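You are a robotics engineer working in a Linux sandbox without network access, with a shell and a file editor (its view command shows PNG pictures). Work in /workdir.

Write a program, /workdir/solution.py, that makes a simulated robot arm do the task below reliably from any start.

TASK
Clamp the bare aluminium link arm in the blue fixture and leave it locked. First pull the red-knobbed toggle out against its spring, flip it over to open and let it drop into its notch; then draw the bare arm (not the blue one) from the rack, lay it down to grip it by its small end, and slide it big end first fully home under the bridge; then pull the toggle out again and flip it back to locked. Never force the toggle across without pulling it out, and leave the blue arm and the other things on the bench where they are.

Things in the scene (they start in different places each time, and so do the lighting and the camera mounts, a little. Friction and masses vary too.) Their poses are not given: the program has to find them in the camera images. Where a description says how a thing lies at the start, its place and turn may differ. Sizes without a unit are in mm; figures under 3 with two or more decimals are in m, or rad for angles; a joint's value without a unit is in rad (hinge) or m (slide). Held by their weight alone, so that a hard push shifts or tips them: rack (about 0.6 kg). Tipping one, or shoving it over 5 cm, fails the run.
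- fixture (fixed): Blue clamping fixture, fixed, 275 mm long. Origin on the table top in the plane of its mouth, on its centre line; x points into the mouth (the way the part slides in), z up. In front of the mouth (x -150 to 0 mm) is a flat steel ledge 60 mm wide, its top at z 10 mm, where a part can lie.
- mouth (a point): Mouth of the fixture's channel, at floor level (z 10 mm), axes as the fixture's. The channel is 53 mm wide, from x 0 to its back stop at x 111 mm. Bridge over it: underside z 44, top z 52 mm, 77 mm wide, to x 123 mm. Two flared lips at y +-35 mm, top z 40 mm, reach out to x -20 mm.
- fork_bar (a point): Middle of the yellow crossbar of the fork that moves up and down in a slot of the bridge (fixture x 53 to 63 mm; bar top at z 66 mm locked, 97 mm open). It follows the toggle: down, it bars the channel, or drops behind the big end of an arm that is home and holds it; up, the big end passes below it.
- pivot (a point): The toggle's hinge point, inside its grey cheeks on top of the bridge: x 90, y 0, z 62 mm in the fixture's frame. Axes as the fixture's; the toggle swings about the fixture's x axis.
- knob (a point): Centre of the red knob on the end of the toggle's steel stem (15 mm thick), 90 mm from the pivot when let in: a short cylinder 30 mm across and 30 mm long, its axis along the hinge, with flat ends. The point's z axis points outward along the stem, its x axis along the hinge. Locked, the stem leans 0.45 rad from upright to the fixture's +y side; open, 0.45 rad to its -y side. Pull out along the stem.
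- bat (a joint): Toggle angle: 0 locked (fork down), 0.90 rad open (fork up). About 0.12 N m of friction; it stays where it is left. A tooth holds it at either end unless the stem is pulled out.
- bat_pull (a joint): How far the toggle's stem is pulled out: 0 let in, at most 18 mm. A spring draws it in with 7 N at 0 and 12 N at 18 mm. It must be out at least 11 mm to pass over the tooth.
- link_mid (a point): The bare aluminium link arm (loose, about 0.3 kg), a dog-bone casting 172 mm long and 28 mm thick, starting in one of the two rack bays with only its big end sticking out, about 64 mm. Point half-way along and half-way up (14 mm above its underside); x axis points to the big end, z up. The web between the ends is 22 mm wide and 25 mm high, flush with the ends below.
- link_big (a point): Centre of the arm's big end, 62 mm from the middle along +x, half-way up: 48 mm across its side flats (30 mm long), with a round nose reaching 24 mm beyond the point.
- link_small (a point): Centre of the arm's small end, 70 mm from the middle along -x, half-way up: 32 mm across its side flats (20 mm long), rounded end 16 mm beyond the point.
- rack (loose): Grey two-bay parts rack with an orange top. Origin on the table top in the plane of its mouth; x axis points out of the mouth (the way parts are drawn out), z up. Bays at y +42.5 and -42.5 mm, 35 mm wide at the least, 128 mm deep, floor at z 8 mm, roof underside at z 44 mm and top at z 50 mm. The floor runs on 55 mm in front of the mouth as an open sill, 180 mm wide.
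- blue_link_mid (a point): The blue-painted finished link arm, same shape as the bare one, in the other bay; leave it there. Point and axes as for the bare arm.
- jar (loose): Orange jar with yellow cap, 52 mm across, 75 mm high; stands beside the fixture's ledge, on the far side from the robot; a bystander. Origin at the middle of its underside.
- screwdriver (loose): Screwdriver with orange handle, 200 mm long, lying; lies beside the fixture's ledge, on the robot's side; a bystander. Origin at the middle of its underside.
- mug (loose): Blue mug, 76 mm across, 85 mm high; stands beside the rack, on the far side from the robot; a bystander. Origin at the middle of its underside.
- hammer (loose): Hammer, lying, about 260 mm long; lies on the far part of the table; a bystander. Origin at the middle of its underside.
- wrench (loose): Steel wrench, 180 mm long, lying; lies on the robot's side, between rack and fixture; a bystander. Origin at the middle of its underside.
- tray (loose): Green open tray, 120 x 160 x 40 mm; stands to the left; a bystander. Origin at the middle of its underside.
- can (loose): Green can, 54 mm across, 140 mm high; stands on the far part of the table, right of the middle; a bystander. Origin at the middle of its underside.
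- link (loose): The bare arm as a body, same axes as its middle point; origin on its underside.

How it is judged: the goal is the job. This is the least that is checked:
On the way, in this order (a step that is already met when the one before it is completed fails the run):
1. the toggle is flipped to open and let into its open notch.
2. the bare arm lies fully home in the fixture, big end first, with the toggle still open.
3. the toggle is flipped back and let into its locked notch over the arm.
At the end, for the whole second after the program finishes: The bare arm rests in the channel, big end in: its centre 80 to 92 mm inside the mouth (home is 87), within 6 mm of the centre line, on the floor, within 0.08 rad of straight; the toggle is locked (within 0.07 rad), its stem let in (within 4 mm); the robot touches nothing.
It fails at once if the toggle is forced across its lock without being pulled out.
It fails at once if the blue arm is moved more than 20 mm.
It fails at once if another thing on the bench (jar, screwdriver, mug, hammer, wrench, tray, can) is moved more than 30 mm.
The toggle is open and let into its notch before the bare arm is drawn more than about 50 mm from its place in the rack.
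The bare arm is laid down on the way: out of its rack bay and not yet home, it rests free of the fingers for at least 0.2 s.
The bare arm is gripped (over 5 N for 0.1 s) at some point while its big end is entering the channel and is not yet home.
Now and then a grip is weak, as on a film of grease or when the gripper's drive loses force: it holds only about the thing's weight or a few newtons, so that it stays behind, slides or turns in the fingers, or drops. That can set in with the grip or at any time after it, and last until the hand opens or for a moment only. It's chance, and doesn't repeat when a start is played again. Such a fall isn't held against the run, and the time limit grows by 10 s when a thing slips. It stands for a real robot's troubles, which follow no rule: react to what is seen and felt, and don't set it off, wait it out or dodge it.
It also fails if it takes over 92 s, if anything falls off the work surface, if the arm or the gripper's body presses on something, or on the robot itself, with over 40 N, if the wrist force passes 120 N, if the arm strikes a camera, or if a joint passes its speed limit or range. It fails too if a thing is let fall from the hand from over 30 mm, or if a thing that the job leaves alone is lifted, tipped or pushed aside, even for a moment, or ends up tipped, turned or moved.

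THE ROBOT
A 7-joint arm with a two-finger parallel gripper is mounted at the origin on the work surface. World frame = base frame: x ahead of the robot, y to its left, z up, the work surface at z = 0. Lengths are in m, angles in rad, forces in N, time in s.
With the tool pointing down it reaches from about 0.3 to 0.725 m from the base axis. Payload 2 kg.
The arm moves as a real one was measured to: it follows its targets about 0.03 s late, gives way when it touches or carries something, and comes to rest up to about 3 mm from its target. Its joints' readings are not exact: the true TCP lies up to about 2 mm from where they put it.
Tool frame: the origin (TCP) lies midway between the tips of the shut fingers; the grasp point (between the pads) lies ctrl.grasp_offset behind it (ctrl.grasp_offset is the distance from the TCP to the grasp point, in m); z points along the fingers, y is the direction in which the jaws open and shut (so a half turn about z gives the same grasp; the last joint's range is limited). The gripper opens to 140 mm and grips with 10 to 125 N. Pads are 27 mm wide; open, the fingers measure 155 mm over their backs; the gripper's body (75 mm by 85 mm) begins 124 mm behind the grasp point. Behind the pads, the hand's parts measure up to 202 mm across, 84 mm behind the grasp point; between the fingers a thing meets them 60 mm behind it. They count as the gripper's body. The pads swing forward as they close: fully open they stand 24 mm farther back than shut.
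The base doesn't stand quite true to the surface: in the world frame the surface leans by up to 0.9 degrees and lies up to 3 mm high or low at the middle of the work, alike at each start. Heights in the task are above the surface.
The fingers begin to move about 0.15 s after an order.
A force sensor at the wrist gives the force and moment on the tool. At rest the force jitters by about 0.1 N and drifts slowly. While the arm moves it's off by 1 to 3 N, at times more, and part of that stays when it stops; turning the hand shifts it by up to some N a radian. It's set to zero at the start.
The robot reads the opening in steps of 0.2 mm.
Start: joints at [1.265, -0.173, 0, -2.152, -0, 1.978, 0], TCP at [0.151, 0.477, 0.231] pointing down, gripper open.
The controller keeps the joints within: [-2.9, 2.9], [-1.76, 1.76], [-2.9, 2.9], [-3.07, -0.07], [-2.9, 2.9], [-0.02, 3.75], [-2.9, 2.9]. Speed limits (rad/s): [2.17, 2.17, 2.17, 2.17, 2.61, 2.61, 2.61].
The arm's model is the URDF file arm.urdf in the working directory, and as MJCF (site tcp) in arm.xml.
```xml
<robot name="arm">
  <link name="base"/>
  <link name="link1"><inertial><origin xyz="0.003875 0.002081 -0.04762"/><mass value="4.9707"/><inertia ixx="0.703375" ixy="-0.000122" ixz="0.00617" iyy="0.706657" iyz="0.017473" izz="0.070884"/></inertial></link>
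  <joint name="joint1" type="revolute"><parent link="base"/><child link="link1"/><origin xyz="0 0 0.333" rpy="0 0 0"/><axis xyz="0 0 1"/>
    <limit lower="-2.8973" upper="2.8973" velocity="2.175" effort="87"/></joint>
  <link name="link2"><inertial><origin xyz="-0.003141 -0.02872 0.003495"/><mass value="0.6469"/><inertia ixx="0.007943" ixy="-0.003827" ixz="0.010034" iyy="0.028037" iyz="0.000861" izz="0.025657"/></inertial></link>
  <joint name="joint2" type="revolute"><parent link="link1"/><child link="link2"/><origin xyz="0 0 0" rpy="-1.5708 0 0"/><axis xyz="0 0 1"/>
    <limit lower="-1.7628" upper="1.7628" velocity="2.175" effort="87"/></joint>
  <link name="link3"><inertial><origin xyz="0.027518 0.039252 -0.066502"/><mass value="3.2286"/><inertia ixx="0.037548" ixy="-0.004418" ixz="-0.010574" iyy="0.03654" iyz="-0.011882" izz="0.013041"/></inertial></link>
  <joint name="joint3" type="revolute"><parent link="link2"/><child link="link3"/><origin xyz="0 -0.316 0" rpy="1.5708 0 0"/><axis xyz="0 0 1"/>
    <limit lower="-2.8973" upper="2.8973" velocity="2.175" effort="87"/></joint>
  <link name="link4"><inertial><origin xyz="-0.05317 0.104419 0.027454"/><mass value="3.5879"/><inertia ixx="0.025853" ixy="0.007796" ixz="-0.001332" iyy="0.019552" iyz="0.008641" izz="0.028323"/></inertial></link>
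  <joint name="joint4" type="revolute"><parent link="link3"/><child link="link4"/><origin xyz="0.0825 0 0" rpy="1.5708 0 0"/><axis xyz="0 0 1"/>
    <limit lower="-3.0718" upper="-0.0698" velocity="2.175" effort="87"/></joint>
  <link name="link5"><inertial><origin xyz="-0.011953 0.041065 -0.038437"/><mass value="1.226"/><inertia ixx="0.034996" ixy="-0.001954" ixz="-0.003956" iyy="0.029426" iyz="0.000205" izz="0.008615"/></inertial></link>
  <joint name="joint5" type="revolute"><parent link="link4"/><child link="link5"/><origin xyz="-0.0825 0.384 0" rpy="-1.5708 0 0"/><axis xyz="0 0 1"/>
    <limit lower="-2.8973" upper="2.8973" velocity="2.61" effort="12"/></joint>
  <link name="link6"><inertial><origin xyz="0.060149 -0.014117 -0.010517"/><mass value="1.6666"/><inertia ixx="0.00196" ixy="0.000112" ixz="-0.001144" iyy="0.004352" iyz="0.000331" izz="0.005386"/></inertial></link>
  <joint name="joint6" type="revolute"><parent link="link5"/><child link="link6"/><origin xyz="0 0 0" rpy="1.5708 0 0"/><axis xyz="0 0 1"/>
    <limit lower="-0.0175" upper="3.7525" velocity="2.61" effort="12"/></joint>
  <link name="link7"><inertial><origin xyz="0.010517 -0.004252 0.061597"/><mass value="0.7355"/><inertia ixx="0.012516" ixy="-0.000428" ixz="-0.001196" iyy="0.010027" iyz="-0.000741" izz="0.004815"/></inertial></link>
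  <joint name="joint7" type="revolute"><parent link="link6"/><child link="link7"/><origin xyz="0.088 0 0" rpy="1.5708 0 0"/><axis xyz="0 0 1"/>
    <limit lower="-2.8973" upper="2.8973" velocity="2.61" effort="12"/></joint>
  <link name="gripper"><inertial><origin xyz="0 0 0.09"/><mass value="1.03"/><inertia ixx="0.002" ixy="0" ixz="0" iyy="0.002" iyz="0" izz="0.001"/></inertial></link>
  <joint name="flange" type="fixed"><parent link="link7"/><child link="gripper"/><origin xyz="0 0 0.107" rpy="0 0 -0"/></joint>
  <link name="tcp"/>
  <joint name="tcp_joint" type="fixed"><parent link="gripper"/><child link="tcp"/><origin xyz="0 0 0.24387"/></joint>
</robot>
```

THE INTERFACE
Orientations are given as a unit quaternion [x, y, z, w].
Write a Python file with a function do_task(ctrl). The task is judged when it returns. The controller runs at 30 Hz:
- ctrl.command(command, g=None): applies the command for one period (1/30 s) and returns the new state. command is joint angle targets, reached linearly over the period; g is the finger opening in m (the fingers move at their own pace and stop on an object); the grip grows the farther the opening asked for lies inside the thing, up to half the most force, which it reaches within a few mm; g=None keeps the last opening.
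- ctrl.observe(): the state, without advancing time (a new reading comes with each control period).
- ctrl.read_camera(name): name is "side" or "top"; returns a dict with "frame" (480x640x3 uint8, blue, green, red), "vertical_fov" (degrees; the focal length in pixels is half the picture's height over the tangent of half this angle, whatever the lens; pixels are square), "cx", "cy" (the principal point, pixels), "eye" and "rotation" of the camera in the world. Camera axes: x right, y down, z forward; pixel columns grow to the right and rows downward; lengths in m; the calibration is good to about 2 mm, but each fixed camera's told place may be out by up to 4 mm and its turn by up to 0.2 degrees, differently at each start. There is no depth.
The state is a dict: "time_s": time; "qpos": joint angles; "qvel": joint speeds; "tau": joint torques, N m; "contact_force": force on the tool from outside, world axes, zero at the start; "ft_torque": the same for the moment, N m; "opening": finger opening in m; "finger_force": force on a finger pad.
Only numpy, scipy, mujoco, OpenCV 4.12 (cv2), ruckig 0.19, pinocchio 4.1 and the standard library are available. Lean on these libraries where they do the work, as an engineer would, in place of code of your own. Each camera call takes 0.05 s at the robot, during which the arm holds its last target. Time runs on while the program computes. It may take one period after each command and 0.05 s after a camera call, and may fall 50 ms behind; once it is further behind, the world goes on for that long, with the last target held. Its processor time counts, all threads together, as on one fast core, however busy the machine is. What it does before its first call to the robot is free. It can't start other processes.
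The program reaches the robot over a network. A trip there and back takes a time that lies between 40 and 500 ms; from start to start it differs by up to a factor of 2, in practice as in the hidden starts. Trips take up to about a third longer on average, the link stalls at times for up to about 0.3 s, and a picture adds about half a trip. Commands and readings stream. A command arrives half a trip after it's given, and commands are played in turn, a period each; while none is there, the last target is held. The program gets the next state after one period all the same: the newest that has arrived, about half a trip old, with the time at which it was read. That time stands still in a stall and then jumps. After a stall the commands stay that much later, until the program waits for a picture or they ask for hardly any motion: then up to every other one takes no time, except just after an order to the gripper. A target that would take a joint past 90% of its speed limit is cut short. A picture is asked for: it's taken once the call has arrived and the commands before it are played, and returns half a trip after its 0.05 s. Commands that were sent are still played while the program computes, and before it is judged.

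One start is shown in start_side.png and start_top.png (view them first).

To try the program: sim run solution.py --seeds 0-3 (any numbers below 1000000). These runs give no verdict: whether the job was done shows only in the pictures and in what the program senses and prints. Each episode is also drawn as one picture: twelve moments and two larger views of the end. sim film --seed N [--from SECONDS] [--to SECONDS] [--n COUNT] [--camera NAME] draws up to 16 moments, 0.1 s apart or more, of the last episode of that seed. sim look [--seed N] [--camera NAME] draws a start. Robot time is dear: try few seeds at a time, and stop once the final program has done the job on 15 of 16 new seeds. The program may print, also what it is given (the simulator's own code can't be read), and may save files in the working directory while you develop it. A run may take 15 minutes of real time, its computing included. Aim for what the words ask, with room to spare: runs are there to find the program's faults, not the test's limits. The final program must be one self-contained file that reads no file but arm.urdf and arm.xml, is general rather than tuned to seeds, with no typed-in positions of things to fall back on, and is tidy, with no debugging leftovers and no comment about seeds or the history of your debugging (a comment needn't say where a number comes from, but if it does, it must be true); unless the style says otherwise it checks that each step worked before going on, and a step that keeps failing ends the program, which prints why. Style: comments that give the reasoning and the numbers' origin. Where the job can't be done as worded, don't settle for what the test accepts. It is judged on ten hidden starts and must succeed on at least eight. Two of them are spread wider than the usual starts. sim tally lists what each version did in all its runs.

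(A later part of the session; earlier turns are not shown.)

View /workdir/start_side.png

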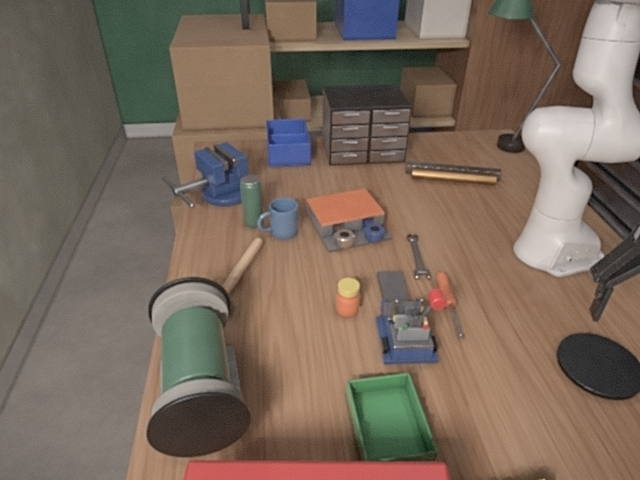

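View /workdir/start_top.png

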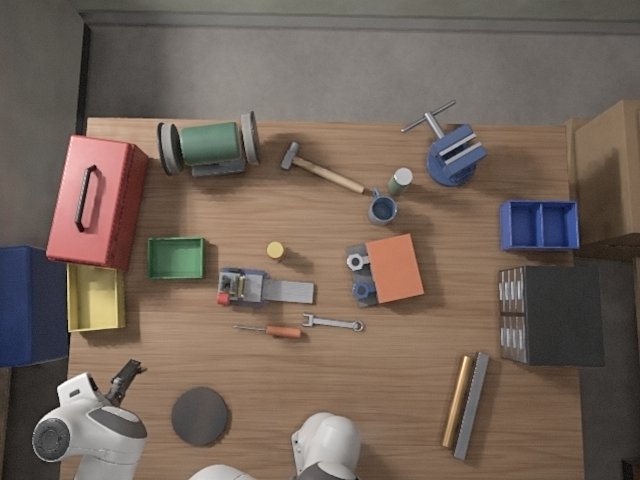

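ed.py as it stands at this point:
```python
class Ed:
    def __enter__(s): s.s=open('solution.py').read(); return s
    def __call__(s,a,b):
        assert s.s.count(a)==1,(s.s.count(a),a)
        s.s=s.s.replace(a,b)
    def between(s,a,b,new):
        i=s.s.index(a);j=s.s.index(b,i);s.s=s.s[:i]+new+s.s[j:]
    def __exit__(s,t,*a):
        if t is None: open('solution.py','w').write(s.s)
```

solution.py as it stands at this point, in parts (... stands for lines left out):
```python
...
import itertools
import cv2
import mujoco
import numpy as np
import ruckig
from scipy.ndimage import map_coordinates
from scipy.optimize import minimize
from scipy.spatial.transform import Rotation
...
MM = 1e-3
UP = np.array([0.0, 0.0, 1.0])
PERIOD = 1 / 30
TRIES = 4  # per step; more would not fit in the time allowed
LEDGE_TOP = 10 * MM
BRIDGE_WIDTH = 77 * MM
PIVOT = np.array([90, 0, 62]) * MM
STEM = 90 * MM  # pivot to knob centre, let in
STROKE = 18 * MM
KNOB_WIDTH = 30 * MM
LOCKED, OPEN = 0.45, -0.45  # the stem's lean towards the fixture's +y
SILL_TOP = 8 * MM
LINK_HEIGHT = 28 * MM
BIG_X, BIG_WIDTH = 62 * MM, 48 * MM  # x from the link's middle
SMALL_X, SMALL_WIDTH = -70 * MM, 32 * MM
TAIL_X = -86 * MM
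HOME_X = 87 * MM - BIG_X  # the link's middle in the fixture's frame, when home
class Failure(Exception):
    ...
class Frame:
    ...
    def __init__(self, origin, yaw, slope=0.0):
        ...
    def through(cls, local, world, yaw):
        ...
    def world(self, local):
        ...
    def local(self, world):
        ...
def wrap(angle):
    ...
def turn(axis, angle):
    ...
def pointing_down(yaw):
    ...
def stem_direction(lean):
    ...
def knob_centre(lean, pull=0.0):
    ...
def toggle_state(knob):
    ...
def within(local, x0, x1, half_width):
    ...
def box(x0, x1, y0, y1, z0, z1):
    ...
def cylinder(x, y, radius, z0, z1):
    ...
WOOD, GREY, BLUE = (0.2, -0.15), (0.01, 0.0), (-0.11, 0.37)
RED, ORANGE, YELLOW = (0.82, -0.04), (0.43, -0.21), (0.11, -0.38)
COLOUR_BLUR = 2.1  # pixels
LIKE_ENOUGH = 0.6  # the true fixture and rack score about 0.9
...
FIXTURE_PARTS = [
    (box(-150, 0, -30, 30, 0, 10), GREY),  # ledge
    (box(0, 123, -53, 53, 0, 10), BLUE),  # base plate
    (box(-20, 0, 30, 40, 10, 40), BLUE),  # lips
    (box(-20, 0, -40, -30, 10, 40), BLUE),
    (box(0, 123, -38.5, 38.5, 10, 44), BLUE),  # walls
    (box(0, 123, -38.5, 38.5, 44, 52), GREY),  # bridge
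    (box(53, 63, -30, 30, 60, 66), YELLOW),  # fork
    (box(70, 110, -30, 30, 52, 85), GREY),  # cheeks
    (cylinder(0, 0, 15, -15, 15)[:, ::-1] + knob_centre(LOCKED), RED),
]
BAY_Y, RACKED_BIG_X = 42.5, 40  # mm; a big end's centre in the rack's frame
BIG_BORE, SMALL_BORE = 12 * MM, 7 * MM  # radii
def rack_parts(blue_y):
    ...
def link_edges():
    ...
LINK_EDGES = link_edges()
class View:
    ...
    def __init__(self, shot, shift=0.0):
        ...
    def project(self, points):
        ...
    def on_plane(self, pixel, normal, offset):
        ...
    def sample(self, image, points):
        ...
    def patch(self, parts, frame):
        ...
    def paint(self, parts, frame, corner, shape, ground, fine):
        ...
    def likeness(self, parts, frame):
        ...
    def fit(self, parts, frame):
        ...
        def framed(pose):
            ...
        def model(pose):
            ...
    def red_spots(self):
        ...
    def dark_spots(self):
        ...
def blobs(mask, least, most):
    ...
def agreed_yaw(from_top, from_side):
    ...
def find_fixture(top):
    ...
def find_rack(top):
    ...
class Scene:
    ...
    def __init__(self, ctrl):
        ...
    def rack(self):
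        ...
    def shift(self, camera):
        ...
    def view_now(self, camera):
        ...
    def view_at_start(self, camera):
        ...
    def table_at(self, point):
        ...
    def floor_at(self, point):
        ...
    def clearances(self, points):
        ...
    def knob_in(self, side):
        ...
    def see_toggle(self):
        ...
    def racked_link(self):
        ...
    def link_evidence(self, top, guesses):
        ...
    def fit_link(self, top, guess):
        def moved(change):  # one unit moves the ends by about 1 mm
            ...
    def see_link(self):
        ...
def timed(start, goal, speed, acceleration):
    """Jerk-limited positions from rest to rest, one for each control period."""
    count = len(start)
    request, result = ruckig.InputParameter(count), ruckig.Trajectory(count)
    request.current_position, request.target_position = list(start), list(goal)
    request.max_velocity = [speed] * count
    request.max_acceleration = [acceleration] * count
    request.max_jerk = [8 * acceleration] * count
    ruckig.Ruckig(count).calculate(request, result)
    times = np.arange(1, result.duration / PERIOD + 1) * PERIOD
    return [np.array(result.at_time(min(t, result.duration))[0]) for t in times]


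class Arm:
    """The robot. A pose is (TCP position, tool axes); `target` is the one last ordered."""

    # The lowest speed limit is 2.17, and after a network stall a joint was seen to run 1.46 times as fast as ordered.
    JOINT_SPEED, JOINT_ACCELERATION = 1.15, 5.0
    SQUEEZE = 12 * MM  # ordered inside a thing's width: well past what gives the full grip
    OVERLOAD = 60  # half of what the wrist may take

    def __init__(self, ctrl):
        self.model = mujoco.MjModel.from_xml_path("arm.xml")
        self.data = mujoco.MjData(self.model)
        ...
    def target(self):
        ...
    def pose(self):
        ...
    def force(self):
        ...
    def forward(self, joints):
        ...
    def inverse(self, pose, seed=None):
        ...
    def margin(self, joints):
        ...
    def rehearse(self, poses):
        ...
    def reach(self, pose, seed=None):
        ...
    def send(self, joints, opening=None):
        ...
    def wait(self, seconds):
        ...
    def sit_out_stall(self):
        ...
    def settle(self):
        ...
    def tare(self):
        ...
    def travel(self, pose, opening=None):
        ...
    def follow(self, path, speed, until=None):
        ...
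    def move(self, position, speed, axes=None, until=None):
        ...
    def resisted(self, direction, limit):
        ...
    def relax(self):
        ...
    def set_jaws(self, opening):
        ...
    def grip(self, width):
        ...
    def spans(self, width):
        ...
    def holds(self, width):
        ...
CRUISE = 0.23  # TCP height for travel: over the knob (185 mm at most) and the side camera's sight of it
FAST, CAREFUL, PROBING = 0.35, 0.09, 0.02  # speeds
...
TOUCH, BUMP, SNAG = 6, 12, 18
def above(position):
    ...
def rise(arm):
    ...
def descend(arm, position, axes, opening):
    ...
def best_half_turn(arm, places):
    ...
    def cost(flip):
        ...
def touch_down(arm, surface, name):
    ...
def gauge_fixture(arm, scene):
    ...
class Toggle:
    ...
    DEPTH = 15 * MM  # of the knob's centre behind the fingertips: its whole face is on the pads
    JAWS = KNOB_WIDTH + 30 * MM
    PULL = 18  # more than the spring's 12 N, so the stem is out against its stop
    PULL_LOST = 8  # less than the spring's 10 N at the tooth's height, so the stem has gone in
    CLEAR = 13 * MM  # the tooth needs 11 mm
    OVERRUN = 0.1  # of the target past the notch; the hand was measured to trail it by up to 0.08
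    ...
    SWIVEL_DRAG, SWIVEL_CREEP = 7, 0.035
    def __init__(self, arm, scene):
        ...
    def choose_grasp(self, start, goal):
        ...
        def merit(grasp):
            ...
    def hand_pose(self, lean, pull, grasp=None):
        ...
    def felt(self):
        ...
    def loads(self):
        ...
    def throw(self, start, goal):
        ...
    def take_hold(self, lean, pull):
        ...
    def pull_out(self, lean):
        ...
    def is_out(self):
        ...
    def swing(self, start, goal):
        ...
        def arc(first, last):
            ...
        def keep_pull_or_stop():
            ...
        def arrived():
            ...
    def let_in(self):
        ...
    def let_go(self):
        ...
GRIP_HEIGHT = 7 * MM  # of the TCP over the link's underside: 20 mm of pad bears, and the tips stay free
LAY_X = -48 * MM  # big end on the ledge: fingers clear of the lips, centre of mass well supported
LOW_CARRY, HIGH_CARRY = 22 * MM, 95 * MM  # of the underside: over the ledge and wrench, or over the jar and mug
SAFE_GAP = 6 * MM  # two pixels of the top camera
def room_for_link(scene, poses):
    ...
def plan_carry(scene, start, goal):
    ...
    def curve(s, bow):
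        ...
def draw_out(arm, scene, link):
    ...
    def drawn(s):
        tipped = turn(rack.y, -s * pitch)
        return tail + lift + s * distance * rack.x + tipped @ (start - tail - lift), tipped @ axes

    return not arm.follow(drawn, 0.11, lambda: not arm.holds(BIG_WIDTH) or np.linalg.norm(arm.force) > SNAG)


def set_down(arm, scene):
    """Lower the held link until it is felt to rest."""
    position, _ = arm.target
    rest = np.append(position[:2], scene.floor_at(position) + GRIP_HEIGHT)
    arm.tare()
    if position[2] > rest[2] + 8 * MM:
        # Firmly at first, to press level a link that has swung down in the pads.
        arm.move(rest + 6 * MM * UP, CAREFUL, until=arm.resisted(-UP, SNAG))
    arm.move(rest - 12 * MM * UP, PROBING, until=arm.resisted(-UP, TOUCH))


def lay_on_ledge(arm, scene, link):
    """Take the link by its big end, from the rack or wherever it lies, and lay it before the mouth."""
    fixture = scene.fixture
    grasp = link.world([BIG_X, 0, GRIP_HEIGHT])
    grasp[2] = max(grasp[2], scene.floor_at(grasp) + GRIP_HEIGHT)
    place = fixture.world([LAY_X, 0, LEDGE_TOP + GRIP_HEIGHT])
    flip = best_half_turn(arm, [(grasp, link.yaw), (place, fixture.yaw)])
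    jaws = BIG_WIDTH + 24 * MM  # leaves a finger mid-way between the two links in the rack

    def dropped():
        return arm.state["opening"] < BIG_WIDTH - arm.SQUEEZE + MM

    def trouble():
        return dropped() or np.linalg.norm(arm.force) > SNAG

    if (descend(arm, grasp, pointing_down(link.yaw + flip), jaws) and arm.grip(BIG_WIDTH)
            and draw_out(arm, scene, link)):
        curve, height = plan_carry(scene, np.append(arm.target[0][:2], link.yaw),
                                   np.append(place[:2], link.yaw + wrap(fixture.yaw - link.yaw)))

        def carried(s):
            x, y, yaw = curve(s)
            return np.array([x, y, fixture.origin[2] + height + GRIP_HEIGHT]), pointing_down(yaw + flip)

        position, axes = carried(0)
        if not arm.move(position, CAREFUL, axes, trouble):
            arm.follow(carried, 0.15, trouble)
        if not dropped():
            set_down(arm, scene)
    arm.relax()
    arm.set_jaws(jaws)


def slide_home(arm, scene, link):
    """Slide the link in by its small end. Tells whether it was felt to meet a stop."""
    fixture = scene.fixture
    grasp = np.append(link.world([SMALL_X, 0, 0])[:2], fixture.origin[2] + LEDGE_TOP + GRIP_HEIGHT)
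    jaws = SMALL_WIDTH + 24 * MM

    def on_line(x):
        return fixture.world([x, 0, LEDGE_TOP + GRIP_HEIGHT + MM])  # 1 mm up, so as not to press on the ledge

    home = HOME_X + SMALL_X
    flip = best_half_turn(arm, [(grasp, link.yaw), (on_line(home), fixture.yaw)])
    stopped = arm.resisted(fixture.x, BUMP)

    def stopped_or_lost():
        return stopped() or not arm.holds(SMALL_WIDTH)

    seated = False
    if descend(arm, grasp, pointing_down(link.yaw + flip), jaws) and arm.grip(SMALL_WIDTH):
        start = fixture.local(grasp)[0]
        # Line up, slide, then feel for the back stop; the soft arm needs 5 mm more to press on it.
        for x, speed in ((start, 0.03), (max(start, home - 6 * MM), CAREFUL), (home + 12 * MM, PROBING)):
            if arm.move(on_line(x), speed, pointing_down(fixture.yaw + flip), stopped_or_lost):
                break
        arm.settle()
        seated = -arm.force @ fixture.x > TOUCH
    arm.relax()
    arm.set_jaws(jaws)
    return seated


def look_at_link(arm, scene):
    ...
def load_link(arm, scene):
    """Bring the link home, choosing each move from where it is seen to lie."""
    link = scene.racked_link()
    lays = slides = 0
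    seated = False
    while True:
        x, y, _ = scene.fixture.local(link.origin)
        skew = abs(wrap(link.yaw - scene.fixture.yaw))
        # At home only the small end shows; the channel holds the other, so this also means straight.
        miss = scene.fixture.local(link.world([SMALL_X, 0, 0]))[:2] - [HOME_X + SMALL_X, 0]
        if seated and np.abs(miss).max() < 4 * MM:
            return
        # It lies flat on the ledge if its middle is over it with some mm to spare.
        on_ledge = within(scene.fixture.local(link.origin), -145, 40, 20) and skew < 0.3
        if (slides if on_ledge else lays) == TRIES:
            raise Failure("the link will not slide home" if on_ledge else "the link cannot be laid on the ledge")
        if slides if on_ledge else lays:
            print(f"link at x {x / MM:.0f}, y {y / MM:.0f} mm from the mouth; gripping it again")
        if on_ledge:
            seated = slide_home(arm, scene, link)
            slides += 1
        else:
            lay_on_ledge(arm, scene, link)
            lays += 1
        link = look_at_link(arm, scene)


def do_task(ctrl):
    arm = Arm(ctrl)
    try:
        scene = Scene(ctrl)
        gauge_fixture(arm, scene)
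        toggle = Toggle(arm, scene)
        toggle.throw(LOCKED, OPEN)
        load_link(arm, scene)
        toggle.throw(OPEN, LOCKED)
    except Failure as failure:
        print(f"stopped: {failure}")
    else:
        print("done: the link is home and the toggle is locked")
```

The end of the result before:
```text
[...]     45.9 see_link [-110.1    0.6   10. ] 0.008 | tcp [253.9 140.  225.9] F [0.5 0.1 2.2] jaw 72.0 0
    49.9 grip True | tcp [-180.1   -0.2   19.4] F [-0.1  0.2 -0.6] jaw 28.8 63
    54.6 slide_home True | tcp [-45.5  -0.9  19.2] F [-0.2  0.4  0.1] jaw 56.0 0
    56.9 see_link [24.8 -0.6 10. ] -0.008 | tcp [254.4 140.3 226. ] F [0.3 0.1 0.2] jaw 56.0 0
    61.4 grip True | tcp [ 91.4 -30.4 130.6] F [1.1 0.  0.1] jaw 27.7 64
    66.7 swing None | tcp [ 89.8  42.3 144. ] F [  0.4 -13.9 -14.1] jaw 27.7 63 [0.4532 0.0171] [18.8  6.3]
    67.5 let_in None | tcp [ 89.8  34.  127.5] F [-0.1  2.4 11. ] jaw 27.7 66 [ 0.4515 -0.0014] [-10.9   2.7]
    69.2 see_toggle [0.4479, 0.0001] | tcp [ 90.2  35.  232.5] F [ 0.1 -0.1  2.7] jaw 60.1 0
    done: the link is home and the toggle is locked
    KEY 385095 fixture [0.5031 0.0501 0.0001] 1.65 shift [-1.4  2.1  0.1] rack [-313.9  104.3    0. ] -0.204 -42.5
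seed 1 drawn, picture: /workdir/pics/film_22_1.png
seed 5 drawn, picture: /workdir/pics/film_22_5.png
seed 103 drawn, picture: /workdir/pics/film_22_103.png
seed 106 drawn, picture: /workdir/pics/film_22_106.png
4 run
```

```bash
cd /workdir; python3 - <<'E'
from ed import Ed
with Ed() as r:
    r('''    # The lowest speed limit is 2.17, and after a network stall a joint was seen to run 1.46 times as fast as ordered.
    JOINT_SPEED, JOINT_ACCELERATION = 1.15, 5.0
''','''    # The lowest speed limit is 2.17, but when orders resume after a network stall a joint
    # overshoots: up to 1.65 times the ordered speed was measured.
    JOINT_SPEED, JOINT_ACCELERATION = 1.05, 5.0
''')
    r('''    grasp[2] = max(grasp[2], scene.floor_at(grasp) + GRIP_HEIGHT)
''','''    # A dropped link may lie close beside the ledge, so the tips stay above that too.
    grasp[2] = max(scene.floor_at(grasp) + GRIP_HEIGHT, scene.table_at(grasp) + LEDGE_TOP + 3 * MM)
    hang = max(grasp[2] - link.origin[2], GRIP_HEIGHT)  # from the TCP down to the link's underside
''')
    r("fixture.origin[2] + height + GRIP_HEIGHT]","fixture.origin[2] + height + hang]")
    r("            set_down(arm, scene)","            set_down(arm, scene, hang)")
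    r('''def set_down(arm, scene):
    """Lower the held link until''','''def set_down(arm, scene, hang):
    """Lower the held link, whose underside is `hang` below the TCP, until''')
    r("scene.floor_at(position) + GRIP_HEIGHT","scene.floor_at(position) + hang")
    r('''    grasp = np.append(link.world([SMALL_X, 0, 0])[:2], fixture.origin[2] + LEDGE_TOP + GRIP_HEIGHT)
''','''    grasp = link.world([SMALL_X, 0, 0])
    grasp[2] = scene.table_at(grasp) + LEDGE_TOP + GRIP_HEIGHT
''')
    r.between("    lays = slides = 0","\n\ndef do_task",'''    tries = {lay_on_ledge: 0, slide_home: 0}
    while True:
        # It lies flat on the ledge if its middle is over it with some mm to spare.
        middle = scene.fixture.local(link.origin)
        on_ledge = within(middle, -145, 40, 20) and abs(wrap(link.yaw - scene.fixture.yaw)) < 0.3
        step = slide_home if on_ledge else lay_on_ledge
        if tries[step] == TRIES:
            raise Failure("the link will not slide home" if on_ledge else "the link cannot be laid on the ledge")
        if tries[step]:
            print(f"link at x {middle[0] / MM:.0f}, y {middle[1] / MM:.0f} mm from the mouth; gripping it again")
        tries[step] += 1
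        met_stop = step(arm, scene, link)
        link = look_at_link(arm, scene)
        # At home only the small end shows; the channel holds the other, so this also means straight.
        miss = scene.fixture.local(link.world([SMALL_X, 0, 0]))[:2] - [HOME_X + SMALL_X, 0]
        if met_stop and np.abs(miss).max() < 4 * MM:
            return
''')
E
sed -n '/^# -* motion/,$p' solution.py; awk 'length>120' solution.py
cat solution.py dbg_tail.py > dbg.py; sim run dbg.py --seeds 151,219,1000-1003 > out.txt; grep -e ^seed -e peaks -e see_ -e False -e again -e stopped -e done -e slide_home out.txt | cut -c1-130
```

```text
# ------------------------------------------------------------------ motion

def timed(start, goal, speed, acceleration):
    """Jerk-limited positions from rest to rest, one for each control period."""
    count = len(start)
    request, result = ruckig.InputParameter(count), ruckig.Trajectory(count)
    request.current_position, request.target_position = list(start), list(goal)
    request.max_velocity = [speed] * count
    request.max_acceleration = [acceleration] * count
    request.max_jerk = [8 * acceleration] * count
    ruckig.Ruckig(count).calculate(request, result)
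    times = np.arange(1, result.duration / PERIOD + 1) * PERIOD
    return [np.array(result.at_time(min(t, result.duration))[0]) for t in times]


class Arm:
    """The robot. A pose is (TCP position, tool axes); `target` is the one last ordered."""

    # The lowest speed limit is 2.17, but when orders resume after a network stall a joint
    # overshoots: up to 1.65 times the ordered speed was measured.
    JOINT_SPEED, JOINT_ACCELERATION = 1.05, 5.0
    SQUEEZE = 12 * MM  # ordered inside a thing's width: well past what gives the full grip
    OVERLOAD = 60  # half of what the wrist may take

    def __init__(self, ctrl):
        self.model = mujoco.MjModel.from_xml_path("arm.xml")
        self.data = mujoco.MjData(self.model)
        self.site = self.model.site("tcp").id
        self.ctrl = ctrl
        self.state = ctrl.observe()
        self.joints = np.array(self.state["qpos"])
        self.force_zero = np.zeros(3)
        self.stale = 0  # periods since the last new reading

    @property
    def target(self):
        return self.forward(self.joints)

    @property
    def pose(self):
        return self.forward(self.state["qpos"])

    @property
    def force(self):
        return self.state["contact_force"] - self.force_zero

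    def forward(self, joints):
        self.data.qpos[:] = joints
        mujoco.mj_kinematics(self.model, self.data)
        return self.data.site_xpos[self.site].copy(), self.data.site_xmat[self.site].reshape(3, 3).copy()

    def inverse(self, pose, seed=None):
        """Joint angles for a pose, nearest to `seed` or to an elbow-up posture; None if out of reach."""
        position, axes = pose
        if seed is None:
            bearing = np.arctan2(position[1], position[0])
            heading = np.arctan2(axes[0, 1], -axes[1, 1])
            seed = [bearing, 0.2, 0, -1.9, 0, 2.1, wrap(bearing - heading)]
        joints, jacobian = np.array(seed), np.zeros((6, 7))
        for _ in range(40):
            at, turned = self.forward(joints)
            error = np.append(position - at, Rotation.from_matrix(axes @ turned.T).as_rotvec())
            mujoco.mj_comPos(self.model, self.data)
            mujoco.mj_jacSite(self.model, self.data, jacobian[:3], jacobian[3:], self.site)
            step = jacobian.T @ np.linalg.solve(jacobian @ jacobian.T + 1e-5 * np.eye(6), error)
            joints += step * min(1, 0.3 / (np.abs(step).max() + 1e-9))
            if np.abs(step).max() < 2e-4:
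                break
        return joints if np.linalg.norm(error) < MM and self.margin(joints) > 0.03 else None

    def margin(self, joints):
        """Angle left to the nearest joint limit or to the stretched elbow (joint 4 at -0.47)."""
        low, high = self.model.jnt_range.T
        return min(np.min(joints - low), np.min(high - joints), -0.47 - joints[3])

    def rehearse(self, poses):
        """Joint angles for going through some poses in turn; None if one is out of reach."""
        course = [None]
        for pose in poses:
            course.append(self.inverse(pose, course[-1]))
            if course[-1] is None:
                return None
        return np.array(course[1:])

    def reach(self, pose, seed=None):
        joints = self.inverse(pose, seed)
        if joints is None:
            raise Failure(f"the arm cannot reach {np.round(pose[0], 3)}")
        return joints

    def send(self, joints, opening=None):
        previous = self.state["time_s"]
        self.joints, self.state = joints, self.ctrl.command(joints, opening)
        self.stale = self.stale + 1 if self.state["time_s"] == previous else 0
        if np.linalg.norm(self.state["contact_force"]) > self.OVERLOAD:
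            raise Failure("the hand has run into something")

    def wait(self, seconds):
        """Hold still, by the robot's clock so that a network stall does not count."""
        for _ in range(round(seconds / PERIOD)):
            self.send(self.joints)
            self.sit_out_stall()

    def sit_out_stall(self):
        while self.stale > 1:
            self.send(self.joints)

    def settle(self):
        """Wait until the orders under way have been played and the arm has stopped."""
        self.wait(0.1)
        for _ in range(30):
            if np.abs(self.state["qvel"]).max() < 0.02:
                break
            self.wait(PERIOD)

    def tare(self):
        """Zero the force reading, which shifts with every move."""
        self.settle()
        readings = []
        for _ in range(3):
            self.wait(PERIOD)
            readings.append(self.state["contact_force"])
        self.force_zero = np.mean(readings, axis=0)

    def travel(self, pose, opening=None):
        """A fast move in joint space, for use above everything on the bench."""
        for joints in timed(self.joints, self.reach(pose), self.JOINT_SPEED, self.JOINT_ACCELERATION):
            self.send(joints, opening)

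    def follow(self, path, speed, until=None):
        """Follow path(0..1) at up to `speed`. Returns whether `until` cut the move short."""
        knots = 12
        poses = [path(s) for s in np.linspace(0, 1, knots + 1)]
        joints = list(itertools.accumulate(poses, lambda seed, pose: self.reach(pose, seed), initial=self.joints))
        length = knots * np.linalg.norm(np.diff([p for p, _ in poses], axis=0), axis=1).max() + 1e-4
        sweep = knots * np.abs(np.diff(joints, axis=0)).max() + 1e-3
        rate = min(speed / length, self.JOINT_SPEED / sweep)
        for (s,) in timed([0.0], [1.0], rate, min(5 * rate, self.JOINT_ACCELERATION / sweep)):
            self.send(self.reach(path(s), self.joints))
            if until:
                self.sit_out_stall()  # a watched move must not go on blind
                if until():
                    return True
        return False

    def move(self, position, speed, axes=None, until=None):
        """Move in a straight line, turning to `axes` on the way if they are given."""
        start, held = self.target
        spin = np.zeros(3) if axes is None else Rotation.from_matrix(axes @ held.T).as_rotvec()
        return self.follow(lambda s: (start + s * (position - start), turn(spin, s) @ held), speed, until)

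    def resisted(self, direction, limit):
        """A stop condition: something pushes back against a move along `direction`."""
        return lambda: -self.force @ direction > limit

    def relax(self):
        """Take the strain out of a contact by moving the target to where the hand is."""
        self.settle()
        position, axes = self.pose
        self.move(position, 0.06, axes)

    def set_jaws(self, opening):
        """Order an opening and wait until the fingers, which start 0.15 s late, have stopped."""
        self.settle()
        self.send(self.joints, opening)
        self.wait(0.3)
        for _ in range(12):
            before = self.state["opening"]
            self.wait(0.1)
            now = self.state["opening"]
            if abs(now - before) < 0.5 * MM and (abs(now - opening) < MM or self.state["finger_force"] > 1):
                break

    def grip(self, width):
        """Close firmly on a thing this wide, afresh if the grip feels weak; tells whether it is held."""
        self.set_jaws(width - self.SQUEEZE)
        if self.spans(width) and not self.holds(width):
            self.set_jaws(width + self.SQUEEZE)
            self.set_jaws(width - self.SQUEEZE)
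        return self.holds(width)

    def spans(self, width):
        """Whether the opening fits a thing this wide. The pads were measured to give 3 mm."""
        return -5.5 * MM < self.state["opening"] - width < 2 * MM

    def holds(self, width):
        return self.spans(width) and self.state["finger_force"] > 20  # a sound grip measured 40 to 67


# -------------------------------------------------------------------- task

CRUISE = 0.23  # TCP height for travel: over the knob (185 mm at most) and the side camera's sight of it
FAST, CAREFUL, PROBING = 0.35, 0.09, 0.02  # speeds
# The force reads up to 3 N wrong in motion, so a touch needs 6 N and a bump more.
TOUCH, BUMP, SNAG = 6, 12, 18


def above(position):
    return np.append(position[:2], CRUISE)


def rise(arm):
    position, _ = arm.target
    if position[2] < CRUISE - 5 * MM:
        arm.move(above(position), FAST)


def descend(arm, position, axes, opening):
    """Come down on a point from above, slowly at the end. Tells whether the way was free."""
    rise(arm)
    arm.travel((above(position), axes), opening)
    arm.move(position + 35 * MM * UP, FAST)
    arm.tare()
    return not arm.move(position, CAREFUL, until=arm.resisted(-UP, BUMP))


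def best_half_turn(arm, places):
    """0 or pi: the one of two equal grasps that better suits some (position, heading) pairs."""
    def cost(flip):
        course = arm.rehearse([(position, pointing_down(yaw + flip)) for position, yaw in places])
        if course is None:
            return np.inf
        wrist = course[:, 6]
        return abs(wrist[0] - arm.joints[6]) + 20 * max(0, np.abs(wrist).max() - 2.4)  # its limit is 2.9

    return min((0, np.pi), key=cost)


def touch_down(arm, surface, name):
    """Feel for a surface with the shut fingertips, from just above. Returns its height."""
    if not arm.move(surface - 12 * MM * UP, PROBING, until=arm.resisted(-UP, TOUCH)):
        raise Failure(f"the {name} is not where it was seen")
    return arm.pose[0][2]


def gauge_fixture(arm, scene):
    """Correct the fixture's height, slope and centre line by touch."""
    fixture = scene.fixture
    # 18 mm behind the mouth the hand is clear of the lips, the fork and the knob.
    ledge, bridge = fixture.world(np.array([[-125, 0, 10], [18, 0, 52]]) * MM)
    axes = pointing_down(fixture.yaw + best_half_turn(arm, [(ledge, fixture.yaw), (bridge, fixture.yaw)]))
    hover = 10 * MM * UP  # the bench's lean and height come to about 7 mm at most
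    if not descend(arm, ledge + hover, axes, 0.0):
        raise Failure("something is in the way over the ledge")
    front = touch_down(arm, ledge, "ledge") - ledge[2]
    arm.move(np.append(ledge[:2], bridge[2] + front) + 2 * hover, FAST)
    arm.move(bridge + front * UP + hover, FAST)
    arm.tare()
    back = touch_down(arm, bridge, "bridge") - bridge[2]
    slope = (back - front) / ((bridge - ledge) @ fixture.x)
    fixture = scene.fixture = Frame(fixture.origin + back * UP, fixture.yaw, slope)

    wide = BRIDGE_WIDTH + 30 * MM
    arm.move(bridge + back * UP + hover, FAST)
    arm.set_jaws(wide)
    if arm.move(bridge + (back - 22 * MM) * UP, CAREFUL, until=arm.resisted(-UP, BUMP)):
        raise Failure("the jaws do not go over the bridge")
    for _ in range(TRIES):
        # The arm is soft (2.3 N/mm measured), so the jaws draw the hand onto the centre line.
        arm.set_jaws(BRIDGE_WIDTH - 3 * MM)
        centred, offset = arm.holds(BRIDGE_WIDTH), fixture.local(arm.pose[0])[1]
        arm.relax()
        arm.set_jaws(wide)
        if centred:
            fixture.origin += offset * fixture.y
            return
    raise Failure("the jaws do not close on the bridge")


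class Toggle:
    """Works the toggle by the knob's flat ends, turning the hand along with the stem."""

    DEPTH = 15 * MM  # of the knob's centre behind the fingertips: its whole face is on the pads
    JAWS = KNOB_WIDTH + 30 * MM
    PULL = 18  # more than the spring's 12 N, so the stem is out against its stop
    PULL_LOST = 8  # less than the spring's 10 N at the tooth's height, so the stem has gone in
    CLEAR = 13 * MM  # the tooth needs 11 mm
    OVERRUN = 0.1  # of the target past the notch; the hand was measured to trail it by up to 0.08
    # Measured over a whole throw with the hand not turning: side force, and lean lost in the pads.
    SWIVEL_DRAG, SWIVEL_CREEP = 7, 0.035

    def __init__(self, arm, scene):
        self.arm, self.scene, self.fixture = arm, scene, scene.fixture
        # The hand's slant when the stem is upright, and the share of the stem's turn that it follows.
        self.grasp = (0.0, 1.0)
        # Of the two half turns, the one facing away from the base keeps the last joint mid-range.
        self.heading = self.fixture.yaw + np.copysign(np.pi / 2, self.fixture.y @ self.fixture.origin)

    def choose_grasp(self, start, goal):
        """Rehearse the throw. The knob is round, so the hand may slant as suits the arm.

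        Far from the base the wrist cannot turn the whole 0.9 rad; the knob then has to
        swivel between the pads for the rest.
        """
        end = goal + self.OVERRUN * np.sign(goal)

        def merit(grasp):
            first, last = self.hand_pose(start, 0, grasp), self.hand_pose(goal, 0, grasp)
            arc = [self.hand_pose(lean, 2 * STROKE, grasp) for lean in np.linspace(start, end, 9)]
            course = self.arm.rehearse([(above(first[0]), first[1]), first, *arc, last, (above(last[0]), last[1])])
            if course is None:
                return -np.inf
            margin = min(self.arm.margin(joints) for joints in course)
            stride = np.abs(np.diff(course, axis=0)).max()  # large near a singularity
            slant, share = grasp
            return min(margin, 0.3) - 0.6 * max(stride, 0.4) - 0.1 * abs(slant) - 0.7 * (1 - share)

        self.grasp = max(itertools.product(np.linspace(-0.6, 0.6, 9), (1.0, 0.7, 0.4)), key=merit)

    def hand_pose(self, lean, pull, grasp=None):
        slant, share = grasp or self.grasp
        axes = turn(self.fixture.x, -slant - share * lean) @ pointing_down(self.heading)
        return self.fixture.world(knob_centre(lean, pull)) + self.DEPTH * axes[:, 2], axes

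    def felt(self):
        """Lean and pull of a knob that sits in the hand where it was gripped."""
        position, axes = self.arm.pose
        return toggle_state(self.fixture.local(position - self.DEPTH * axes[:, 2]))

    def loads(self):
        """The hand's force on the knob: outward along the stem, and across it."""
        lean, _ = self.felt()
        force = -self.arm.force @ self.fixture.axes
        return force @ stem_direction(lean), force @ stem_direction(lean + np.pi / 2)

    def throw(self, start, goal):
        """Bring the toggle from one notch into the other and see that it is there."""
        lean, pull = start, 0.0
        for _ in range(TRIES):
            self.choose_grasp(lean, goal)
            if self.take_hold(lean, pull):
                if self.pull_out(lean):
< truncated lines 333-381 >
...he network's delay
            return not self.is_out() or abs(across) > BUMP + drag

        def arrived():
            at_stop = way * self.loads()[1] > TOUCH + drag
            return at_stop or way * (self.felt()[0] - goal) > swivel * self.SWIVEL_CREEP or keep_pull_or_stop()

        # The soft arm ends short of its target, so it creeps on until the toggle is at its end.
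        if not self.arm.follow(arc(start, goal), 0.055, keep_pull_or_stop):
            self.arm.follow(arc(goal, goal + self.OVERRUN * way), PROBING, arrived)
        self.arm.settle()

    def let_in(self):
        """Give way to the spring until the stem rests, in a notch or on the tooth."""
        if self.arm.holds(KNOB_WIDTH) and self.loads()[0] > TOUCH:
            lean, pull = self.felt()
            # Aiming 1.5 mm outward keeps the toggle against its end while the tooth goes in.
            aside = 1.5 * MM * stem_direction(lean + np.copysign(np.pi / 2, lean))
            seat = self.arm.pose[0] + self.fixture.axes @ (aside - min(pull + MM, STROKE) * stem_direction(lean))
            self.arm.move(seat, 0.04, until=lambda: self.loads()[0] < -TOUCH / 2)

    def let_go(self):
        self.arm.relax()
        self.arm.set_jaws(self.JAWS)
        rise(self.arm)


GRIP_HEIGHT = 7 * MM  # of the TCP over the link's underside: 20 mm of pad bears, and the tips stay free
LAY_X = -48 * MM  # big end on the ledge: fingers clear of the lips, centre of mass well supported
LOW_CARRY, HIGH_CARRY = 22 * MM, 95 * MM  # of the underside: over the ledge and wrench, or over the jar and mug
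SAFE_GAP = 6 * MM  # two pixels of the top camera


def room_for_link(scene, poses):
    """Gaps to any thing and to any tall thing, for (x, y, yaw) poses of the big end in the hand."""
    # Circles (along, across, radius) that cover the link and the two fingers.
    along, across, radius = MM * np.array([(0, 0, 28), (0, 26, 18), (0, -26, 18), (-40, 0, 14), (-62, 0, 14),
                                           (-85, 0, 14), (-108, 0, 14), (-132, 0, 19)]).T
    x, y, yaw = np.moveaxis(poses, -1, 0)[..., None]
    xs, ys = x + along * np.cos(yaw) - across * np.sin(yaw), y + along * np.sin(yaw) + across * np.cos(yaw)
    points = np.stack([xs, ys, np.full_like(xs, LOW_CARRY)], axis=-1)
    return [(distance - radius).min(axis=-1) for distance in scene.clearances(points)]


def plan_carry(scene, start, goal):
    """A curve of (x, y, yaw) for the big end, and the height to carry at.

    The link is carried low, so that it lands flat and close by if it slips, and hence
    round what stands on the bench. Only if there is no way round is it lifted over.
    """
    def curve(s, bow):
        return start + s * (goal - start) + 4 * s * (1 - s) * bow

    shifts = np.linspace(-45 * MM, 45 * MM, 7)
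    bows = np.array(list(itertools.product(shifts, shifts, np.linspace(-0.3, 0.3, 5))))
    poses = curve(np.linspace(0, 1, 20)[:, None], bows[:, None])
    to_any, to_tall = room_for_link(scene, poses)
    # The big end must come up to the lips from the front, within a wide funnel.
    x, y, _ = np.moveaxis(scene.fixture.local(poses * [1, 1, 0]), -1, 0)
    past_funnel = x - LAY_X + 0.3 * np.minimum(np.abs(y), 50 * MM)
    # The lips and tall things matter most, then not passing over flat ones, then a short way.
    crowding = (100 * np.maximum(0, past_funnel) + 10 * np.maximum(0, 20 * MM - to_tall)
                + np.maximum(0, 25 * MM - to_any))
    best = np.argmin(crowding.mean(axis=1) + 0.1 * np.linalg.norm(bows * [1, 1, 0.1], axis=1))
    return (lambda s: curve(s, bows[best])), (LOW_CARRY if to_tall[best].min() > SAFE_GAP else HIGH_CARRY)


def draw_out(arm, scene, link):
    """Draw the held link out of its bay, if it is in one. Returns whether that went well."""
    rack = scene.rack
    tail = link.world([TAIL_X, 0, 0])
    if not within(rack.local(tail), -134, 10, 91):
        return True
    depth = -rack.local(tail)[0]
    # The pads can slide 28 mm along the flats before the opening shows it, so the tail is
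    # drawn a bit more than that clear. The big end climbs 10 mm, over the wrench or the ledge.
    distance, pitch = depth + 32 * MM, 0.07
    track = arm.target[0] + np.outer(np.linspace(0.5, 1, 8) * distance, rack.x) + 10 * MM * rack.x
    if scene.clearances(track)[1].min() < 40 * MM + SAFE_GAP:  # 40 mm covers the nose and the fingers
        # The screwdriver's handle may lie in the way: stop sooner, and climb 30 mm. The pitch
        # grows as the length left in the bay shrinks, so it uses only 5 mm of the headroom.
        distance, pitch = depth + 14 * MM, 0.21

    lift = 4.5 * MM * UP  # the bay has 8 mm of headroom, and the soft arm was measured to rise 2.5 mm less
    arm.move(arm.target[0] + lift, CAREFUL)
    start, axes = arm.target

    def drawn(s):
        tipped = turn(rack.y, -s * pitch)
        return tail + lift + s * distance * rack.x + tipped @ (start - tail - lift), tipped @ axes

    return not arm.follow(drawn, 0.11, lambda: not arm.holds(BIG_WIDTH) or np.linalg.norm(arm.force) > SNAG)


def set_down(arm, scene, hang):
    """Lower the held link, whose underside is `hang` below the TCP, until it is felt to rest."""
    position, _ = arm.target
    rest = np.append(position[:2], scene.floor_at(position) + hang)
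    arm.tare()
    if position[2] > rest[2] + 8 * MM:
        # Firmly at first, to press level a link that has swung down in the pads.
        arm.move(rest + 6 * MM * UP, CAREFUL, until=arm.resisted(-UP, SNAG))
    arm.move(rest - 12 * MM * UP, PROBING, until=arm.resisted(-UP, TOUCH))


def lay_on_ledge(arm, scene, link):
    """Take the link by its big end, from the rack or wherever it lies, and lay it before the mouth."""
    fixture = scene.fixture
    grasp = link.world([BIG_X, 0, GRIP_HEIGHT])
    # A dropped link may lie close beside the ledge, so the tips stay above that too.
    grasp[2] = max(scene.floor_at(grasp) + GRIP_HEIGHT, scene.table_at(grasp) + LEDGE_TOP + 3 * MM)
    hang = max(grasp[2] - link.origin[2], GRIP_HEIGHT)  # from the TCP down to the link's underside
    place = fixture.world([LAY_X, 0, LEDGE_TOP + GRIP_HEIGHT])
    flip = best_half_turn(arm, [(grasp, link.yaw), (place, fixture.yaw)])
    jaws = BIG_WIDTH + 24 * MM  # leaves a finger mid-way between the two links in the rack

    def dropped():
        return arm.state["opening"] < BIG_WIDTH - arm.SQUEEZE + MM

    def trouble():
        return dropped() or np.linalg.norm(arm.force) > SNAG

    if (descend(arm, grasp, pointing_down(link.yaw + flip), jaws) and arm.grip(BIG_WIDTH)
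            and draw_out(arm, scene, link)):
        curve, height = plan_carry(scene, np.append(arm.target[0][:2], link.yaw),
                                   np.append(place[:2], link.yaw + wrap(fixture.yaw - link.yaw)))

        def carried(s):
            x, y, yaw = curve(s)
            return np.array([x, y, fixture.origin[2] + height + hang]), pointing_down(yaw + flip)

        position, axes = carried(0)
        if not arm.move(position, CAREFUL, axes, trouble):
            arm.follow(carried, 0.15, trouble)
        if not dropped():
            set_down(arm, scene, hang)
    arm.relax()
    arm.set_jaws(jaws)


def slide_home(arm, scene, link):
    """Slide the link in by its small end. Tells whether it was felt to meet a stop."""
    fixture = scene.fixture
    grasp = link.world([SMALL_X, 0, 0])
    grasp[2] = scene.table_at(grasp) + LEDGE_TOP + GRIP_HEIGHT
    jaws = SMALL_WIDTH + 24 * MM

    def on_line(x):
        return fixture.world([x, 0, LEDGE_TOP + GRIP_HEIGHT + MM])  # 1 mm up, so as not to press on the ledge

    home = HOME_X + SMALL_X
    flip = best_half_turn(arm, [(grasp, link.yaw), (on_line(home), fixture.yaw)])
    stopped = arm.resisted(fixture.x, BUMP)

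    def stopped_or_lost():
        return stopped() or not arm.holds(SMALL_WIDTH)

    seated = False
    if descend(arm, grasp, pointing_down(link.yaw + flip), jaws) and arm.grip(SMALL_WIDTH):
        start = fixture.local(grasp)[0]
        # Line up, slide, then feel for the back stop; the soft arm needs 5 mm more to press on it.
        for x, speed in ((start, 0.03), (max(start, home - 6 * MM), CAREFUL), (home + 12 * MM, PROBING)):
            if arm.move(on_line(x), speed, pointing_down(fixture.yaw + flip), stopped_or_lost):
                break
        arm.settle()
        seated = -arm.force @ fixture.x > TOUCH
    arm.relax()
    arm.set_jaws(jaws)
    return seated


def look_at_link(arm, scene):
    """Swing the arm out of the top camera's way, to the side away from the rack, and look."""
    fixture, rack = (np.arctan2(frame.origin[1], frame.origin[0]) for frame in (scene.fixture, scene.rack))
    bearing = fixture + 0.6 * np.sign(fixture - rack)
    rise(arm)
    arm.travel((Frame(CRUISE * UP, bearing).world([0.45, 0, 0]), pointing_down(bearing - arm.joints[6])))
    arm.settle()
    return scene.see_link()


def load_link(arm, scene):
    """Bring the link home, choosing each move from where it is seen to lie."""
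    link = scene.racked_link()
    tries = {lay_on_ledge: 0, slide_home: 0}
    while True:
        # It lies flat on the ledge if its middle is over it with some mm to spare.
        middle = scene.fixture.local(link.origin)
        on_ledge = within(middle, -145, 40, 20) and abs(wrap(link.yaw - scene.fixture.yaw)) < 0.3
        step = slide_home if on_ledge else lay_on_ledge
        if tries[step] == TRIES:
            raise Failure("the link will not slide home" if on_ledge else "the link cannot be laid on the ledge")
        if tries[step]:
            print(f"link at x {middle[0] / MM:.0f}, y {middle[1] / MM:.0f} mm from the mouth; gripping it again")
        tries[step] += 1
        met_stop = step(arm, scene, link)
        link = look_at_link(arm, scene)
        # At home only the small end shows; the channel holds the other, so this also means straight.
        miss = scene.fixture.local(link.world([SMALL_X, 0, 0]))[:2] - [HOME_X + SMALL_X, 0]
        if met_stop and np.abs(miss).max() < 4 * MM:
            return


def do_task(ctrl):
    arm = Arm(ctrl)
    try:
        scene = Scene(ctrl)
        gauge_fixture(arm, scene)
        toggle = Toggle(arm, scene)
        toggle.throw(LOCKED, OPEN)
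        load_link(arm, scene)
        toggle.throw(OPEN, LOCKED)
    except Failure as failure:
        print(f"stopped: {failure}")
    else:
        print("done: the link is home and the toggle is locked")
seed 151: ran (61.14 s, 0.42 s of it while the program computed)
  peaks (forces smoothed over 0.04 s; joint_speed as a share of its limit): {'wrist_N': 25.36, 'joint_speed': 0.55}
    22.6 see_toggle [-0.4354, -0.0035] | tcp [ 92.  -29.7 233.3] F [-0.2  0.1  3.7] jaw 60.1 0
    36.7 see_link [-109.     0.5   10. ] -0.022 | tcp [248.5 130.4 224.6] F [0.4 0.2 2.3] jaw 72.0 0
    45.6 slide_home True | tcp [-46.3   0.1  17.5] F [-0.3 -0.4 -0.4] jaw 56.0 0
    47.8 see_link [23.6  1.1 10. ] 0.014 | tcp [246.3 129.  224.8] F [-1.6 -1.  -0. ] jaw 56.0 0
    59.4 see_toggle [0.4862, -0.0007] | tcp [ 90.   34.9 230.4] F [0.1 0.2 2.9] jaw 60.1 0
    done: the link is home and the toggle is locked
seed 219: ran (64.25 s, 0.64 s of it while the program computed)
  peaks (forces smoothed over 0.04 s; joint_speed as a share of its limit): {'wrist_N': 24.77, 'joint_speed': 0.62}
    23.3 see_toggle [-0.4527, -0.0013] | tcp [ 92.  -31.6 234.2] F [0.5 0.3 2.2] jaw 60.1 0
    39.0 see_link [-110.1   -0.1   10. ] 0.013 | tcp [309.5 122.8 225.6] F [1.1 0.6 3.7] jaw 72.0 0
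    47.5 slide_home True | tcp [-43.1   0.1  17.7] F [ 0.3 -0.3  0.1] jaw 56.0 0
    49.8 see_link [25.4  2.  10. ] 0.021 | tcp [309.5 122.5 225.6] F [ 1.  -0.2 -0. ] jaw 56.0 0
    62.6 see_toggle [0.4517, -0.0] | tcp [ 92.5  33.2 233.6] F [ 0.5 -0.   2.4] jaw 60.1 0
    done: the link is home and the toggle is locked
seed 1000: ran (61.8 s, 0.49 s of it while the program computed)
  peaks (forces smoothed over 0.04 s; joint_speed as a share of its limit): {'wrist_N': 24.72, 'joint_speed': 0.56}
    24.3 see_toggle [-0.4655, -0.0014] | tcp [ 92.1 -30.7 234.2] F [-0.1 -0.2  3.1] jaw 60.1 0
    37.4 see_link [-110.4    0.2   10. ] 0.005 | tcp [161.1 248.7 227.1] F [-0.2 -1.2  3.6] jaw 72.0 0
    45.8 slide_home True | tcp [-43.8   0.6  17.5] F [0.2 0.1 0.4] jaw 56.0 0
    48.0 see_link [23.9  1.5 10. ] 0.012 | tcp [161.1 249.  227.1] F [-0.5 -1.9  0.3] jaw 56.0 0
    60.1 see_toggle [0.4493, -0.0001] | tcp [ 89.4  32.1 232. ] F [0.2 0.4 2.7] jaw 60.1 0
    done: the link is home and the toggle is locked
seed 1001: ran (60.48 s, 0.57 s of it while the program computed)
  peaks (forces smoothed over 0.04 s; joint_speed as a share of its limit): {'wrist_N': 29.46, 'joint_speed': 0.57}
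    23.4 see_toggle [-0.4251, -0.0005] | tcp [ 92.8 -29.8 234. ] F [0.  0.2 2.5] jaw 60.1 0
    36.3 see_link [-109.     1.4   10. ] -0.001 | tcp [263.8 151.8 225.3] F [0.8 0.1 1.2] jaw 72.0 0
    45.0 slide_home True | tcp [-44.9   0.1  17.6] F [-0.3 -0.  -0.1] jaw 56.0 0
    47.3 see_link [25.4  1.8 10. ] 0.007 | tcp [263.1 151.1 225.2] F [ 0.6 -0.  -0.5] jaw 56.0 0
    58.8 see_toggle [0.4475, 0.0001] | tcp [ 90.2  30.8 231.5] F [-0.2 -0.2  2.7] jaw 60.1 0
    done: the link is home and the toggle is locked
seed 1002: ran (61.93 s, 0.5 s of it while the program computed)
  peaks (forces smoothed over 0.04 s; joint_speed as a share of its limit): {'wrist_N': 22.05, 'joint_speed': 0.57}
    24.1 see_toggle [-0.4452, -0.0001] | tcp [ 91.6 -32.3 233. ] F [-0.4  0.2  3.2] jaw 60.1 0
    37.5 see_link [-109.7    1.1   10. ] 0.009 | tcp [ 65.3 316.4 226.5] F [-0.   0.8  3. ] jaw 72.0 0
    46.0 slide_home True | tcp [-45.9  -0.   17.3] F [-0.2 -0.1 -0.1] jaw 56.0 0
    48.4 see_link [25.   0.2 10. ] -0.006 | tcp [ 65.2 315.5 226.1] F [-0.   0.4 -0.6] jaw 56.0 0
    60.2 see_toggle [0.4531, -0.0002] | tcp [ 89.5  28.7 232.9] F [-0.4 -0.1  3.8] jaw 60.1 0
    done: the link is home and the toggle is locked
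seed 1003: ran (60.1 s, 0.53 s of it while the program computed)
  peaks (forces smoothed over 0.04 s; joint_speed as a share of its limit): {'wrist_N': 26.68, 'joint_speed': 0.62}
    22.4 see_toggle [-0.4478, -0.0003] | tcp [ 92.7 -31.2 233. ] F [-0.1  0.2  2.3] jaw 60.1 0
    35.9 see_link [-110.2    1.4   10. ] 0.004 | tcp [235.8 179.4 224.9] F [-0.   0.2  3.8] jaw 72.0 0
    44.4 slide_home True | tcp [-46.1   0.1  17.1] F [-0.1  0.5  0.3] jaw 56.0 0
    46.8 see_link [24.7  1.5 10. ] 0.004 | tcp [235.7 179.4 224.6] F [0.3 0.7 0.2] jaw 56.0 0
    58.4 see_toggle [0.4521, -0.0002] | tcp [ 89.6  32.5 230.7] F [-0.7  0.6  1.6] jaw 60.1 0
    done: the link is home and the toggle is locked
seed 151 drawn, picture: /workdir/pics/film_28_151.png
seed 219 drawn, picture: /workdir/pics/film_28_219.png
seed 1000 drawn, picture: /workdir/pics/film_28_1000.png
seed 1001 drawn, picture: /workdir/pics/film_28_1001.png
seed 1002 drawn, picture: /workdir/pics/film_28_1002.png
seed 1003 drawn, picture: /workdir/pics/film_28_1003.png
```

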